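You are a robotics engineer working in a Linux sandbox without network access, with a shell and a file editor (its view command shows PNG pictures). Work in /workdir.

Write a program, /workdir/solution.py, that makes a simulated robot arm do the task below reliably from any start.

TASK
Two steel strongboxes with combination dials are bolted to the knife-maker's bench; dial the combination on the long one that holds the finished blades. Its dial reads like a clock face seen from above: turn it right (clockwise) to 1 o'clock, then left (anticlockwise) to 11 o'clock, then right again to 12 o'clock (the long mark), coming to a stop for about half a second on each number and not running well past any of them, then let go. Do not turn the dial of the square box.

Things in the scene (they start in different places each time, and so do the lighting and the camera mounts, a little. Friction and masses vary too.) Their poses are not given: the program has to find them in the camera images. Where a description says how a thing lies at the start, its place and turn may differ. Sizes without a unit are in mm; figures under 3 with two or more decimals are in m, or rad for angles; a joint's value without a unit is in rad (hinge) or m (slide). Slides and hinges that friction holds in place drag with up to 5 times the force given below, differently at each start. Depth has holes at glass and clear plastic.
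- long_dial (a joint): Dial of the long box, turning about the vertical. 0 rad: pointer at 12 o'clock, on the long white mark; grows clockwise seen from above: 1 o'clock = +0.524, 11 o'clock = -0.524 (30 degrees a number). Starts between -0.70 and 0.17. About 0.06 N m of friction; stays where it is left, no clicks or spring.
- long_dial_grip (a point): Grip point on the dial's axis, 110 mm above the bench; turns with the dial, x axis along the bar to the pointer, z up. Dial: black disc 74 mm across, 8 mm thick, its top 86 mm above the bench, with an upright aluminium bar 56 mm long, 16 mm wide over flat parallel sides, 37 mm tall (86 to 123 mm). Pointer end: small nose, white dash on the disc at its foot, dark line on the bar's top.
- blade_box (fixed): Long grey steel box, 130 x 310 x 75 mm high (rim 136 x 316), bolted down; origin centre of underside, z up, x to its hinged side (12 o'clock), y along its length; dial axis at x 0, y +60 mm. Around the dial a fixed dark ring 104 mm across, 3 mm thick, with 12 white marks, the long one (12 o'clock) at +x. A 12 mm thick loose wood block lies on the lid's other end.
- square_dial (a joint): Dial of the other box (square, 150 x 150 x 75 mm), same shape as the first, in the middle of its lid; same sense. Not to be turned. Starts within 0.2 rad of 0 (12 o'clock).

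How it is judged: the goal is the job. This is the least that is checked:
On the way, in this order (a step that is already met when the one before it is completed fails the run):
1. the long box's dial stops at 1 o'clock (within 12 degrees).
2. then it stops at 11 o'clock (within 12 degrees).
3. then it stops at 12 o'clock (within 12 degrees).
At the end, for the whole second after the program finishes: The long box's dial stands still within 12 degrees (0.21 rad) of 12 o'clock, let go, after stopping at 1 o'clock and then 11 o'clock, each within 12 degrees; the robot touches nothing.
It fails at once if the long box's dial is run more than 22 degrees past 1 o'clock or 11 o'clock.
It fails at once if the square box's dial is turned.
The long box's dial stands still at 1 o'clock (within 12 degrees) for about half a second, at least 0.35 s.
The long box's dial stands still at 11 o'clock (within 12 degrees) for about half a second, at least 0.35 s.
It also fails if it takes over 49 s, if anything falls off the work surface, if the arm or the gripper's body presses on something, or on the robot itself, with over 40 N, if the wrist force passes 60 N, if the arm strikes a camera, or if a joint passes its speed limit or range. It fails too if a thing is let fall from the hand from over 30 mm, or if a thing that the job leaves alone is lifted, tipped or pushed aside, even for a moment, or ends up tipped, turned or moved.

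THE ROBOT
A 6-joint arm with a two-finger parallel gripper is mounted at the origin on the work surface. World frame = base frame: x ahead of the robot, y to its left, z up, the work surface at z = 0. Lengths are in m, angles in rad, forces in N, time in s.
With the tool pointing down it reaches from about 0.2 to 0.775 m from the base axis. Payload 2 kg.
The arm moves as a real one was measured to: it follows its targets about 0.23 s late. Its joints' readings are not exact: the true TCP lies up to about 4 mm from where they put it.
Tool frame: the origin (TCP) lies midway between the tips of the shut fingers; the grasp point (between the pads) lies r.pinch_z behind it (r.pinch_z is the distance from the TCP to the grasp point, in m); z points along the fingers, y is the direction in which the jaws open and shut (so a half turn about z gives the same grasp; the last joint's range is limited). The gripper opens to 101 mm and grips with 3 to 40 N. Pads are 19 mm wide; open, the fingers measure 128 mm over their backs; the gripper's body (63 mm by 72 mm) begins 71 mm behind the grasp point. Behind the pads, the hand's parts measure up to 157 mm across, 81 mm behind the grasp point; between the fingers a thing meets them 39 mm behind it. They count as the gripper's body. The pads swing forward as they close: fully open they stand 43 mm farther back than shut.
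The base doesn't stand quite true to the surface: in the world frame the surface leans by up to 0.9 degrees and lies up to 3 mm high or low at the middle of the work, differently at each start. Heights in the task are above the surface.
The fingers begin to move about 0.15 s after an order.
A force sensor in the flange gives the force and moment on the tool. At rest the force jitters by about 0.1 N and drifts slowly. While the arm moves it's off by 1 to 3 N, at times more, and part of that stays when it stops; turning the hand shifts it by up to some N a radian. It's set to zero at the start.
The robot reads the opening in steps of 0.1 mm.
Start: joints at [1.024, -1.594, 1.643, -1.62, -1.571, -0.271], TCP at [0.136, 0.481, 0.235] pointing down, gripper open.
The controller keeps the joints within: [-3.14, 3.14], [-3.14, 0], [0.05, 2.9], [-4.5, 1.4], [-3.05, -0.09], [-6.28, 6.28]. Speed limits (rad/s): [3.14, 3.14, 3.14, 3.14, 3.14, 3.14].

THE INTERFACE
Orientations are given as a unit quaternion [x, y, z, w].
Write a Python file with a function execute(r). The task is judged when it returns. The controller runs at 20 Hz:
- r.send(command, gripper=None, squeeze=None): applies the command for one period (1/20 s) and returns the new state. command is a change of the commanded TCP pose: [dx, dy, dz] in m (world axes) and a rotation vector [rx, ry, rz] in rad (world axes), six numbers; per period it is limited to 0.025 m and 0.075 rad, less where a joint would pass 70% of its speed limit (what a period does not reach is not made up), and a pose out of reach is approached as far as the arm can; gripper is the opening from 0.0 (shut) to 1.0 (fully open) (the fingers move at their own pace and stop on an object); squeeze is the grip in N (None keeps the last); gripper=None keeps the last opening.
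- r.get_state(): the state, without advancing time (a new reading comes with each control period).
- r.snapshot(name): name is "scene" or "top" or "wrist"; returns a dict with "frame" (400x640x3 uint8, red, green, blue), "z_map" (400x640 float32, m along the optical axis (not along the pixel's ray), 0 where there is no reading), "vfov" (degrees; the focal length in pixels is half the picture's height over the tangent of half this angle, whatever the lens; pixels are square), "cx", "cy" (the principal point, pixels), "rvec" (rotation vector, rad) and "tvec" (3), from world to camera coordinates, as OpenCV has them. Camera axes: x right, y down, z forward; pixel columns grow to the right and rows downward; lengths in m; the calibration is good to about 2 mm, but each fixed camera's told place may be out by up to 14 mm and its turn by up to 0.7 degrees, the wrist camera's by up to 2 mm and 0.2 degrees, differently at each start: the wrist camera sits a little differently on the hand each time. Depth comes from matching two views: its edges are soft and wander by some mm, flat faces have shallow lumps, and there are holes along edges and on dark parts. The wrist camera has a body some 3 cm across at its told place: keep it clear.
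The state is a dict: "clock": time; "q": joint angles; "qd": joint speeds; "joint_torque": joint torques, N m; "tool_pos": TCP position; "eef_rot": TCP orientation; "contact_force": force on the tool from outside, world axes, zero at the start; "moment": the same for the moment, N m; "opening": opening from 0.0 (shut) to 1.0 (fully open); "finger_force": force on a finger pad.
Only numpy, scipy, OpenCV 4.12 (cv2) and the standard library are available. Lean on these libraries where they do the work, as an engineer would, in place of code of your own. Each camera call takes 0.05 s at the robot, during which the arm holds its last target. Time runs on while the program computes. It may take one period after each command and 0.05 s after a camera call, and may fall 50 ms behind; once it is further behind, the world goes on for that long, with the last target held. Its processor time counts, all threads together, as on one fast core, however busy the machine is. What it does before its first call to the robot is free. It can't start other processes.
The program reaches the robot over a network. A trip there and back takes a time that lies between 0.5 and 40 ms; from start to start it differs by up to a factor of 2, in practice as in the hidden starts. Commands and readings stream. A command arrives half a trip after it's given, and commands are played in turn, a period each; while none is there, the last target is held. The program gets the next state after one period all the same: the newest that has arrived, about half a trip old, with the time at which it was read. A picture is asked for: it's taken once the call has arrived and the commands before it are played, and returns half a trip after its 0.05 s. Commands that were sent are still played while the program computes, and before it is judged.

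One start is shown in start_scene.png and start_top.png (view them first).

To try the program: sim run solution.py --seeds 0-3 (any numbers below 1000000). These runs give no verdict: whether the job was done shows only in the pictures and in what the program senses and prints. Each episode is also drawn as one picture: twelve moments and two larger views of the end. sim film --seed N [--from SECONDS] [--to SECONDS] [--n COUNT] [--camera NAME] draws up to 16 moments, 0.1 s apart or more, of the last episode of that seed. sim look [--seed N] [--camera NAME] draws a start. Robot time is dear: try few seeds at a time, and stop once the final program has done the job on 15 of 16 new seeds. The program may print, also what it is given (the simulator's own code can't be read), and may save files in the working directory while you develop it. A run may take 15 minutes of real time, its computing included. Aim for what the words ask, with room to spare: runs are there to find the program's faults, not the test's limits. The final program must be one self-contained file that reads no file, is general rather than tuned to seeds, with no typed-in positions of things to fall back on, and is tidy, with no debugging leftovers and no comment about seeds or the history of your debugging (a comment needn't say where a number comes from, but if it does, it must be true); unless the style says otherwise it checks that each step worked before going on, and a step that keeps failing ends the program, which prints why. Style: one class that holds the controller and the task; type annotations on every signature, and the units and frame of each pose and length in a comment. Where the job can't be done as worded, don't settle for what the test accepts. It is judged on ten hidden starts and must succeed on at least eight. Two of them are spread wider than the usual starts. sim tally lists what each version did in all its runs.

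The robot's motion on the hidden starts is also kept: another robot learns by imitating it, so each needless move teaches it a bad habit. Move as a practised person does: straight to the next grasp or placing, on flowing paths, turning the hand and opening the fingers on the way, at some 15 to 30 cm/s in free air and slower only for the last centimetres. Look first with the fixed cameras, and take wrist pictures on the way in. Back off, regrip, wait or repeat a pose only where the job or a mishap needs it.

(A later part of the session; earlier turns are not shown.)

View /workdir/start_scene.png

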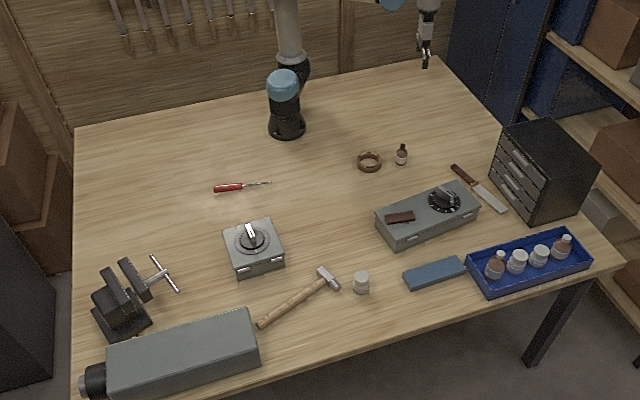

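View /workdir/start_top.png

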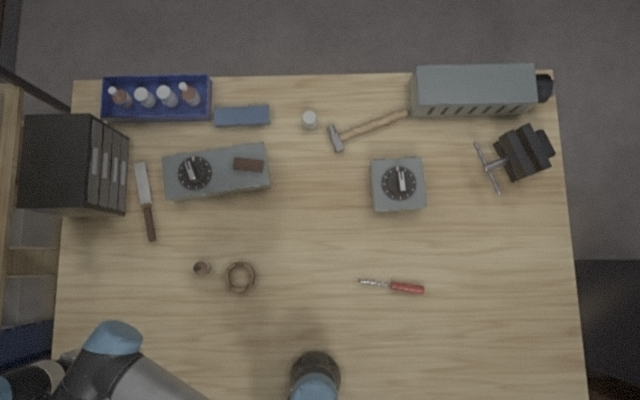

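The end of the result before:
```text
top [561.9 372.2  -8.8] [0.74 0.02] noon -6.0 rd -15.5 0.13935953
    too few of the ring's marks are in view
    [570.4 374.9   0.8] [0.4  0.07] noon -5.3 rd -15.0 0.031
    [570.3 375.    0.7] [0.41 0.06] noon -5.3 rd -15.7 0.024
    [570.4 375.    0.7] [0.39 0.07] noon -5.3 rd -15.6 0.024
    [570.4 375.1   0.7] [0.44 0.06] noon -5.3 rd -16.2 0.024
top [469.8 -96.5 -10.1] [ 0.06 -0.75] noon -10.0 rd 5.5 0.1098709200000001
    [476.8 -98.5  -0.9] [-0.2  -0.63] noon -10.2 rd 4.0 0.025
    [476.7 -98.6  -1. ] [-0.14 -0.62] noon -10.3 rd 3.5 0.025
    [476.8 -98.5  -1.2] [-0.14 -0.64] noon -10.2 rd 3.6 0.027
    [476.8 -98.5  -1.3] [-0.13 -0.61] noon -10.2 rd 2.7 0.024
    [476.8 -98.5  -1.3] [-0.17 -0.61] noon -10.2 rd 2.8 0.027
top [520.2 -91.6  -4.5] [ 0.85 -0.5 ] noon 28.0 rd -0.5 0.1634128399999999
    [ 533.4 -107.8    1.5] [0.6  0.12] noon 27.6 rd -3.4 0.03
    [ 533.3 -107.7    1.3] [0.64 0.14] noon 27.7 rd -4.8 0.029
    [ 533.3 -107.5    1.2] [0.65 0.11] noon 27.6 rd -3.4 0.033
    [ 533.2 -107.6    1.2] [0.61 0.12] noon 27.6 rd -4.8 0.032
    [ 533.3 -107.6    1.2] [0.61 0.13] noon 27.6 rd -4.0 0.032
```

```bash
cd /workdir; cat solution.py hook.py > dbg.py; sim run dbg.py --seeds 1,4
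cat > tl.py <<'E'
import pickle,sys,glob,numpy as np,cv2
from scipy.spatial.transform import Rotation as R
np.set_printoptions(precision=1,suppress=True,linewidth=200)
f=sys.argv[1];d=pickle.load(open(f,'rb'));t0=float(sys.argv[2]) if len(sys.argv)>2 else 0
L=d['log'];p=L[0][0]['tool_pos'].copy();cy=None
for i,(s,c,g) in enumerate(L):
    A=R.from_quat(s['eef_rot']).as_matrix();y=np.degrees(np.arctan2(A[1,0],A[0,0]));cy=(y if cy is None else cy)+np.degrees(c[5]);p+=c[:3]
    if s['clock']>t0 and i%2==0: print(f"{s['clock']:.2f}",s['tool_pos']*1e3,(p-s['tool_pos'])*1e3,f"yaw {y:.1f} {cy:.1f} gap {s['opening']*101:.1f} ff {s['finger_force']:.0f} F",A.T@s['contact_force'],f"Mz {s['moment'][2]:.2f}")
I=[p['frame'][...,::-1] for n,p,s in d['pics'] if n=='wrist'];print([s['clock'] for n,p,s in d['pics']])
I=(I+[I[0]*0]*6)[:6];cv2.imwrite('m.png',np.vstack([np.hstack(I[i:i+2]) for i in(0,2,4)]))
E
python3 tl.py $(ls data/r*|tail -1)
```

View /workdir/m.png

```text
seed 1: ran (12.88 s, 0.07 s of it while the program computed)
  peaks (forces smoothed over 0.04 s; joint_speed as a share of its limit): {'wrist_N': 11.58, 'joint_speed': 0.34}
  printed:
    Stopped at 1 o'clock (+28.1 degrees).
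    Stopped at 11 o'clock (-29.1 degrees).
    Stopped at 12 o'clock (-1.2 degrees).
    Combination dialled; the dial is left at +0.3 degrees.
    /workdir/data/r1799216627834591954.pkl
seed 4: ran (11.97 s, 0.06 s of it while the program computed)
  peaks (forces smoothed over 0.04 s; joint_speed as a share of its limit): {'wrist_N': 6.11, 'joint_speed': 0.34}
  printed:
    Stopped at 1 o'clock (+26.1 degrees).
    Stopped at 11 o'clock (-28.8 degrees).
    Stopped at 12 o'clock (-0.8 degrees).
    Combination dialled; the dial is left at +1.9 degrees.
    /workdir/data/r1799216624236496278.pkl
seed 1 drawn, picture: /workdir/pics/film_11_1.png
seed 4 drawn, picture: /workdir/pics/film_11_4.png
2 run
0.17 [136.1 481.1 235. ] [ 0. -0. -0.] yaw 74.2 74.2 gap 101.0 ff 0 F [ 0.2 -0.1  0.1] Mz 0.00
0.27 [136.2 481.1 235. ] [ 1.  -1.5 -0.2] yaw 74.2 74.1 gap 101.0 ff 0 F [ 0.1 -0.1  0. ] Mz 0.00
0.37 [136.6 480.5 234.9] [ 4.4 -6.5 -0.7] yaw 74.2 73.6 gap 94.7 ff 0 F [ 0.2 -0.1  0. ] Mz 0.01
0.47 [138.2 478.  234.6] [ 10.1 -14.9  -1.5] yaw 74.0 72.8 gap 85.0 ff 0 F [ 1.1 -0.7 -0.5] Mz 0.00
0.57 [142.3 472.1 234.1] [ 17.  -25.4  -2.6] yaw 73.5 71.5 gap 71.8 ff 0 F [ 1.8 -0.2 -1.2] Mz 0.00
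0.67 [149.5 461.7 233. ] [ 23.6 -35.4  -3.7] yaw 72.7 69.8 gap 56.0 ff 0 F [ 0.7 -1.6  1.1] Mz 0.00
0.77 [160.  446.8 231.6] [ 28.  -42.6  -4.6] yaw 71.5 68.1 gap 50.0 ff 0 F [ 1.6 -0.7  0.7] Mz 0.01
0.87 [172.8 428.3 229.8] [ 30.1 -46.3  -5.1] yaw 70.0 66.3 gap 50.0 ff 0 F [ 0.5 -1.1  1. ] Mz 0.02
0.97 [186.8 407.9 227.8] [ 30.9 -48.   -5.3] yaw 68.4 64.6 gap 50.0 ff 0 F [0.9 0.3 0.4] Mz -0.00
1.07 [201.4 386.6 225.6] [ 31.2 -48.8  -5.4] yaw 66.7 62.8 gap 50.0 ff 0 F [-0.9 -1.9 -0.2] Mz 0.01
1.17 [216.2 364.8 223.3] [ 31.3 -49.1  -5.4] yaw 64.9 61.0 gap 50.0 ff 0 F [-1.6 -1.9  1.9] Mz 0.00
1.27 [231.1 342.9 221. ] [ 31.4 -49.3  -5.4] yaw 63.2 59.3 gap 50.0 ff 0 F [ 0.8 -0.6 -0.6] Mz -0.00
1.37 [245.9 320.9 218.6] [ 31.4 -49.4  -5.4] yaw 61.4 57.5 gap 50.0 ff 0 F [ 0.9 -0.1 -1.5] Mz 0.01
1.47 [260.8 298.8 216.3] [ 31.4 -49.5  -5.3] yaw 59.7 55.8 gap 50.0 ff 0 F [ 1.1 -0.8  1.4] Mz 0.01
1.57 [275.7 276.8 213.9] [ 31.5 -49.6  -5.2] yaw 57.9 54.0 gap 50.0 ff 0 F [-0.  -1.6  0.8] Mz 0.01
1.67 [290.5 254.8 211.6] [ 31.5 -49.7  -5.2] yaw 56.2 52.2 gap 50.0 ff 0 F [-0.3 -3.4  0.2] Mz 0.01
1.77 [305.4 232.8 209.3] [ 31.6 -49.9  -5.2] yaw 54.4 50.5 gap 50.0 ff 0 F [-0.9 -2.5 -0.4] Mz 0.01
1.87 [320.3 210.7 207. ] [ 31.6 -50.   -5.2] yaw 52.6 48.7 gap 50.0 ff 0 F [-0.8 -1.7 -3.8] Mz 0.01
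1.97 [335.1 188.7 204.6] [ 31.7 -50.1  -5.1] yaw 50.9 47.0 gap 50.0 ff 0 F [ 0.3 -2.3 -0.6] Mz 0.01
2.07 [349.9 166.7 202.4] [ 31.7 -50.1  -5.2] yaw 49.1 45.2 gap 50.0 ff 0 F [-1.  -1.7  0.1] Mz 0.01
2.17 [364.8 144.6 200.1] [ 31.8 -50.2  -5.2] yaw 47.4 43.4 gap 50.0 ff 0 F [ 0.4 -0.8  1.2] Mz 0.01
2.27 [379.6 122.5 197.9] [ 31.8 -50.3  -5.2] yaw 45.6 41.7 gap 50.0 ff 0 F [-0.3  0.1 -1.1] Mz 0.01
2.37 [394.5 100.4 195.6] [ 31.9 -50.3  -5.3] yaw 43.8 39.9 gap 50.0 ff 0 F [-0.2 -0.8 -0.7] Mz 0.00
2.47 [409.3  78.3 193.4] [ 31.9 -50.3  -5.4] yaw 42.1 38.2 gap 50.0 ff 0 F [-2.  -0.3  0.1] Mz 0.01
2.57 [424.2  56.2 191.2] [ 32.  -50.3  -5.4] yaw 40.3 36.4 gap 50.0 ff 0 F [-1.1 -1.4  1.4] Mz 0.01
2.67 [439.  34. 189.] [ 32.  -50.3  -5.5] yaw 38.6 34.7 gap 50.0 ff 0 F [-1.5 -1.3 -2.1] Mz 0.01
2.77 [453.9  11.8 186.7] [ 32.1 -50.2  -5.6] yaw 36.8 32.9 gap 50.0 ff 0 F [-2.7 -1.9 -1.1] Mz 0.02
2.87 [468.7 -10.3 184.5] [ 31.  -48.5  -5.5] yaw 35.0 31.3 gap 50.0 ff 0 F [-1.  -2.   0.4] Mz 0.00
2.97 [483.1 -31.9 182.3] [ 27.6 -43.3  -4.9] yaw 33.3 30.0 gap 50.0 ff 0 F [-3.3 -1.6 -0.1] Mz 0.01
3.07 [496.1 -51.6 180.2] [ 22.  -34.5  -4. ] yaw 31.8 29.1 gap 50.0 ff 0 F [-3.2 -0.8  0.5] Mz 0.01
3.23 [511.3 -75.1 177.5] [ 10.5 -16.6  -1.9] yaw 29.9 28.7 gap 50.0 ff 0 F [-1.1  0.2  1.1] Mz 0.01
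3.33 [516.6 -83.4 176.5] [  7.5 -11.3  -2.4] yaw 29.3 29.1 gap 50.0 ff 0 F [-2.5 -1.2  0.4] Mz 0.01
3.42 [520.4 -89.  175.5] [ 7.2 -9.9 -6.2] yaw 29.1 30.5 gap 50.0 ff 0 F [-1.3 -0.9 -0.4] Mz 0.00
3.52 [523.7 -93.7 173.1] [  7.9 -10.3 -13. ] yaw 29.6 32.2 gap 50.0 ff 0 F [-3.4 -2.  -0. ] Mz 0.01
3.62 [527.3 -98.3 167.9] [  6.7  -8.6 -20.9] yaw 30.6 33.2 gap 50.0 ff 0 F [-2.2 -0.4  0.8] Mz 0.00
3.73 [ 530.6 -102.4  159.3] [  3.9  -5.  -27.2] yaw 31.8 33.3 gap 50.0 ff 0 F [-1.  -0.7  0.5] Mz 0.01
3.83 [ 532.8 -105.1  147.7] [  1.7  -2.3 -29.8] yaw 32.6 33.3 gap 50.0 ff 0 F [-2.  -0.3  0.2] Mz -0.00
3.92 [ 533.9 -106.4  134.5] [  0.6  -0.9 -27.8] yaw 33.0 33.3 gap 50.0 ff 0 F [-3.2 -1.3  1.3] Mz -0.01
4.03 [ 534.3 -107.   121.7] [  0.1  -0.4 -22. ] yaw 33.2 33.3 gap 50.0 ff 0 F [-3.2 -1.9  0.5] Mz 0.01
4.12 [ 534.4 -107.3  111.2] [  0.   -0.1 -14.4] yaw 33.3 33.3 gap 50.0 ff 0 F [-2.5 -0.5  0. ] Mz -0.02
4.22 [ 534.4 -107.3  103.9] [ 0.  -0.1 -7.5] yaw 33.3 33.3 gap 50.0 ff 0 F [-2.1 -0.2  0.8] Mz 0.01
4.33 [ 534.5 -107.4   99.8] [-0.  -0.  -3.5] yaw 33.3 33.3 gap 50.0 ff 0 F [-2.1 -0.7 -0.1] Mz 0.01
4.42 [ 534.4 -107.4   97.8] [ 0.  -0.  -1.5] yaw 33.3 33.3 gap 44.9 ff 0 F [-2.5 -0.4 -0.2] Mz 0.00
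4.53 [ 534.4 -107.4   97. ] [ 0.  -0.  -0.6] yaw 33.3 33.3 gap 32.3 ff 0 F [-1.7 -0.6  0. ] Mz -0.00
4.62 [ 534.4 -107.4   96.6] [ 0.  -0.  -0.3] yaw 33.3 33.3 gap 19.5 ff 1 F [-2.  -0.7 -0.6] Mz -0.02
4.72 [ 535.2 -108.4   97.2] [-0.7  1.  -0.8] yaw 33.3 33.3 gap 15.2 ff 31 F [-2.6  6.4 -4.5] Mz -0.23
4.83 [ 535.2 -108.4   97.2] [-0.7  0.9 -0.7] yaw 33.3 32.9 gap 15.2 ff 31 F [-2.4  5.8 -4.8] Mz -0.24
4.92 [ 535.2 -108.4   97.1] [-0.6  0.9 -0.7] yaw 33.1 30.0 gap 15.2 ff 30 F [-2.7  5.6 -4.6] Mz -0.15
5.03 [ 535.2 -108.4   97.1] [-0.7  0.8 -0.6] yaw 31.9 24.6 gap 15.2 ff 30 F [-1.9  6.3 -3.7] Mz 0.29
5.12 [ 535.2 -108.4   97.2] [-0.6  0.7 -0.6] yaw 29.0 18.5 gap 15.2 ff 30 F [-1.6  5.3 -4.8] Mz 0.31
5.22 [ 535.2 -108.3   97.2] [-0.5  0.5 -0.5] yaw 24.6 12.4 gap 15.2 ff 30 F [-1.3  2.5 -4.9] Mz 0.30
5.33 [ 535.1 -108.1   97.2] [-0.5  0.4 -0.5] yaw 19.3 6.4 gap 15.2 ff 30 F [-3.2  1.6 -5.8] Mz 0.30
5.42 [ 535.1 -108.    97.2] [-0.4  0.2 -0.5] yaw 13.5 0.9 gap 15.2 ff 30 F [-2.7  0.6 -4.4] Mz 0.28
5.53 [ 535.1 -107.8   97.2] [-0.4  0.1 -0.4] yaw 7.9 -1.9 gap 15.2 ff 30 F [-2.2 -0.7 -6.4] Mz 0.28
5.62 [ 535.  -107.7   97.2] [-0.4 -0.1 -0.4] yaw 3.2 -2.4 gap 15.2 ff 30 F [-3.7 -2.3 -5.6] Mz 0.28
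5.72 [ 535.  -107.6   97.2] [-0.4 -0.1 -0.3] yaw 0.3 -2.4 gap 15.2 ff 30 F [-3.3 -2.2 -4.8] Mz 0.25
5.83 [ 535.  -107.6   97.2] [-0.4 -0.1 -0.3] yaw -1.1 -2.4 gap 15.2 ff 30 F [-2.8 -1.8 -4.3] Mz 0.25
5.92 [ 535.  -107.5   97.2] [-0.4 -0.2 -0.3] yaw -1.8 -2.4 gap 15.2 ff 30 F [-2.9 -2.2 -3.1] Mz 0.26
6.03 [ 535.  -107.5   97.2] [-0.4 -0.2 -0.3] yaw -2.1 -2.4 gap 15.2 ff 30 F [-2.5 -1.9 -2.6] Mz 0.24
6.17 [ 535.  -107.5   97.2] [-0.4 -0.2 -0.3] yaw -2.3 -2.4 gap 15.2 ff 30 F [-2.2 -1.9 -2.4] Mz 0.25
6.28 [ 535.  -107.5   97.2] [-0.4 -0.2 -0.3] yaw -2.3 -2.4 gap 15.2 ff 30 F [-1.9 -1.9 -2.5] Mz 0.25
6.38 [ 535.  -107.4   97.2] [-0.4 -0.2 -0.3] yaw -2.3 -2.4 gap 15.2 ff 30 F [-2.1 -2.1 -2.1] Mz 0.26
6.47 [ 535.  -107.4   97.2] [-0.4 -0.2 -0.3] yaw -2.4 -2.4 gap 15.2 ff 30 F [-1.5 -2.  -2.1] Mz 0.26
6.58 [ 535.  -107.4   97.2] [-0.4 -0.2 -0.2] yaw -2.4 -2.3 gap 15.2 ff 30 F [-2.1 -1.9 -2.1] Mz 0.26
6.67 [ 535.  -107.4   97.2] [-0.4 -0.2 -0.2] yaw -2.3 -0.8 gap 15.2 ff 30 F [-1.7 -1.6 -1.6] Mz 0.21
6.78 [ 535.  -107.4   97.2] [-0.4 -0.2 -0.2] yaw -1.7 3.6 gap 15.2 ff 31 F [-1.8 -2.  -1.9] Mz -0.23
6.88 [ 535.  -107.5   97.2] [-0.4 -0.1 -0.3] yaw 0.3 9.7 gap 15.2 ff 31 F [-0.6 -1.5 -1.8] Mz -0.31
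6.97 [ 535.  -107.6   97.2] [-0.4 -0.  -0.3] yaw 4.2 15.9 gap 15.2 ff 31 F [-1.4 -0.9 -1.6] Mz -0.30
7.08 [ 535.  -107.7   97.2] [-0.4  0.1 -0.3] yaw 9.2 22.0 gap 15.2 ff 31 F [-0.3  0.7 -1.8] Mz -0.30
7.17 [ 535.  -107.9   97.3] [-0.5  0.3 -0.3] yaw 14.9 28.2 gap 15.2 ff 31 F [-0.5  1.5  0.6] Mz -0.30
7.28 [ 535.1 -108.    97.3] [-0.5  0.4 -0.3] yaw 20.8 34.3 gap 15.2 ff 31 F [0.3 5.3 1.6] Mz -0.29
7.38 [ 535.1 -108.2   97.3] [-0.5  0.5 -0.3] yaw 26.9 40.5 gap 15.2 ff 31 F [-0.3  5.7  1.6] Mz -0.30
7.47 [ 535.2 -108.4   97.3] [-0.5  0.6 -0.3] yaw 33.0 46.7 gap 15.2 ff 31 F [0.5 7.5 1.2] Mz -0.28
7.58 [ 535.3 -108.5   97.3] [-0.6  0.7 -0.4] yaw 39.1 52.2 gap 15.2 ff 31 F [-0.6  8.7  3.3] Mz -0.27
7.67 [ 535.4 -108.7   97.3] [-0.6  0.8 -0.4] yaw 45.0 55.2 gap 15.2 ff 31 F [-1.5 11.1  3.7] Mz -0.27
7.78 [ 535.5 -108.8   97.3] [-0.6  0.8 -0.5] yaw 49.8 55.7 gap 15.2 ff 31 F [-1.9 10.6  2.6] Mz -0.26
7.88 [ 535.6 -108.9   97.2] [-0.5  0.8 -0.5] yaw 52.8 55.7 gap 15.2 ff 31 F [-1.8  9.6  2.8] Mz -0.26
7.97 [ 535.7 -109.    97.2] [-0.5  0.8 -0.5] yaw 54.4 55.7 gap 15.2 ff 31 F [-2.1  8.9  1. ] Mz -0.27
8.07 [ 535.8 -109.    97.2] [-0.4  0.7 -0.5] yaw 55.1 55.7 gap 15.2 ff 31 F [-2.5  6.9 -0.3] Mz -0.26
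8.18 [ 535.8 -109.1   97.2] [-0.4  0.7 -0.5] yaw 55.4 55.7 gap 15.2 ff 31 F [-2.4  5.8 -1.4] Mz -0.25
8.33 [ 535.9 -109.1   97.2] [-0.4  0.7 -0.5] yaw 55.6 55.7 gap 15.2 ff 31 F [-2.7  4.6 -2.2] Mz -0.26
8.43 [ 535.9 -109.1   97.2] [-0.4  0.6 -0.4] yaw 55.6 55.7 gap 15.2 ff 31 F [-2.4  3.9 -2.4] Mz -0.26
8.53 [ 535.9 -109.1   97.2] [-0.4  0.6 -0.4] yaw 55.6 55.7 gap 15.2 ff 31 F [-2.8  3.5 -2.8] Mz -0.26
8.63 [ 535.9 -109.1   97.2] [-0.3  0.6 -0.4] yaw 55.6 55.7 gap 15.2 ff 31 F [-2.8  3.  -2.9] Mz -0.27
8.73 [ 535.9 -109.1   97.2] [-0.3  0.6 -0.4] yaw 55.6 55.2 gap 15.2 ff 31 F [-2.6  3.  -2.6] Mz -0.27
8.83 [ 535.9 -109.1   97.2] [-0.3  0.5 -0.4] yaw 55.4 52.4 gap 15.2 ff 31 F [-2.8  2.7 -2.8] Mz -0.15
8.93 [ 535.9 -109.1   97.2] [-0.3  0.5 -0.3] yaw 54.3 47.1 gap 15.2 ff 30 F [-3.2  1.8 -1.8] Mz 0.31
9.03 [ 535.8 -109.1   97.2] [-0.2  0.5 -0.3] yaw 51.5 41.1 gap 15.2 ff 30 F [-3.5  1.9 -2.6] Mz 0.30
9.13 [ 535.8 -109.    97.2] [-0.1  0.4 -0.3] yaw 47.1 35.1 gap 15.2 ff 30 F [-3.7 -0.6 -4.6] Mz 0.30
9.23 [ 535.7 -108.9   97.2] [-0.1  0.3 -0.3] yaw 41.9 29.8 gap 15.2 ff 31 F [-3.5 -1.4 -5.7] Mz 0.31
9.33 [ 535.6 -108.8   97.2] [ 0.   0.1 -0.2] yaw 36.5 27.0 gap 15.2 ff 31 F [-4.9 -2.8 -6.1] Mz 0.31
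9.43 [ 535.5 -108.7   97.2] [ 0.   0.  -0.2] yaw 32.0 26.6 gap 15.2 ff 31 F [-5.  -3.7 -6.2] Mz 0.29
9.53 [ 535.5 -108.6   97.2] [ 0.  -0.  -0.1] yaw 29.2 26.6 gap 15.1 ff 31 F [-5.5 -4.  -5.2] Mz 0.28
9.63 [ 535.4 -108.6   97.2] [ 0. -0. -0.] yaw 27.8 26.6 gap 15.1 ff 31 F [-4.7 -3.4 -4.3] Mz 0.28
9.73 [ 535.4 -108.5   97.2] [ 0.  -0.1 -0. ] yaw 27.1 26.6 gap 15.1 ff 30 F [-4.  -2.8 -3.6] Mz 0.28
9.83 [ 535.4 -108.5   97.2] [ 0.  -0.1 -0. ] yaw 26.8 26.6 gap 15.1 ff 30 F [-3.7 -2.3 -2.6] Mz 0.29
9.98 [ 535.3 -108.5   97.3] [ 0.  -0.1 -0. ] yaw 26.6 26.6 gap 15.1 ff 30 F [-3.3 -2.2 -1.6] Mz 0.27
10.08 [ 535.3 -108.5   97.3] [ 0.  -0.1 -0. ] yaw 26.6 26.6 gap 15.1 ff 30 F [-3.1 -1.6 -1.6] Mz 0.27
10.18 [ 535.3 -108.5   97.3] [ 0.  -0.1 -0. ] yaw 26.6 26.6 gap 15.1 ff 30 F [-3.1 -1.9 -1.4] Mz 0.28
10.28 [ 535.3 -108.5   97.3] [ 0.  -0.1 -0. ] yaw 26.6 26.6 gap 15.1 ff 30 F [-3.  -1.6 -1. ] Mz 0.28
10.38 [ 535.3 -108.5   97.3] [ 0.  -0.1 -0. ] yaw 26.6 26.6 gap 15.1 ff 30 F [-3.1 -1.5 -1.2] Mz 0.27
10.48 [ 535.3 -108.5   97.2] [ 0.1 -0.   0.1] yaw 26.6 26.6 gap 20.2 ff 0 F [-2.4 -0.7 -0.5] Mz -0.01
10.58 [ 535.4 -108.6   97.2] [ 0.  -0.   0.1] yaw 26.6 26.6 gap 32.9 ff 0 F [-2.5 -0.7 -0.3] Mz 0.00
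10.68 [ 535.3 -108.6   97.3] [ 0.1 -0.   3.9] yaw 26.6 26.6 gap 45.7 ff 0 F [-2.8 -0.7 -0.3] Mz -0.00
10.78 [ 535.3 -108.5   98.7] [ 0.3 -0.  14.6] yaw 26.6 26.6 gap 50.0 ff 0 F [-1.9 -1.6  0.8] Mz 0.00
10.88 [ 535.3 -108.5  104.1] [ 0.5 -0.  27.7] yaw 26.6 26.6 gap 50.0 ff 0 F [-2.7 -0.5  1.2] Mz 0.01
10.98 [ 535.6 -108.5  115.1] [ 0.4  0.1 35.2] yaw 26.6 26.6 gap 50.0 ff 0 F [-2.5 -0.2 -0.1] Mz -0.00
11.08 [ 536.1 -108.7  130.2] [ 0.1  0.2 32.1] yaw 26.6 26.6 gap 50.0 ff 0 F [-4.3 -1.2 -1.5] Mz -0.00
11.18 [ 536.4 -108.7  145. ] [-0.2  0.3 21.2] yaw 26.6 26.6 gap 50.0 ff 0 F [-2.7 -1.1 -0.7] Mz 0.00
11.28 [ 536.5 -108.6  155.7] [-0.3  0.2 10.6] yaw 26.6 26.6 gap 50.0 ff 0 F [-2.1 -1.1 -0.6] Mz -0.01
11.38 [ 536.4 -108.5  161.5] [-0.2  0.1  4.8] yaw 26.6 26.6 gap 50.0 ff 0 F [-2.2 -0.6 -0.4] Mz -0.00
11.48 [ 536.3 -108.5  164.2] [-0.1  0.1  2.1] yaw 26.6 26.6 gap 50.0 ff 0 F [-2.4 -0.5  0.2] Mz -0.01
[0.05, 3.175, 6.075, 8.2333, 9.8833, 11.5833]
```

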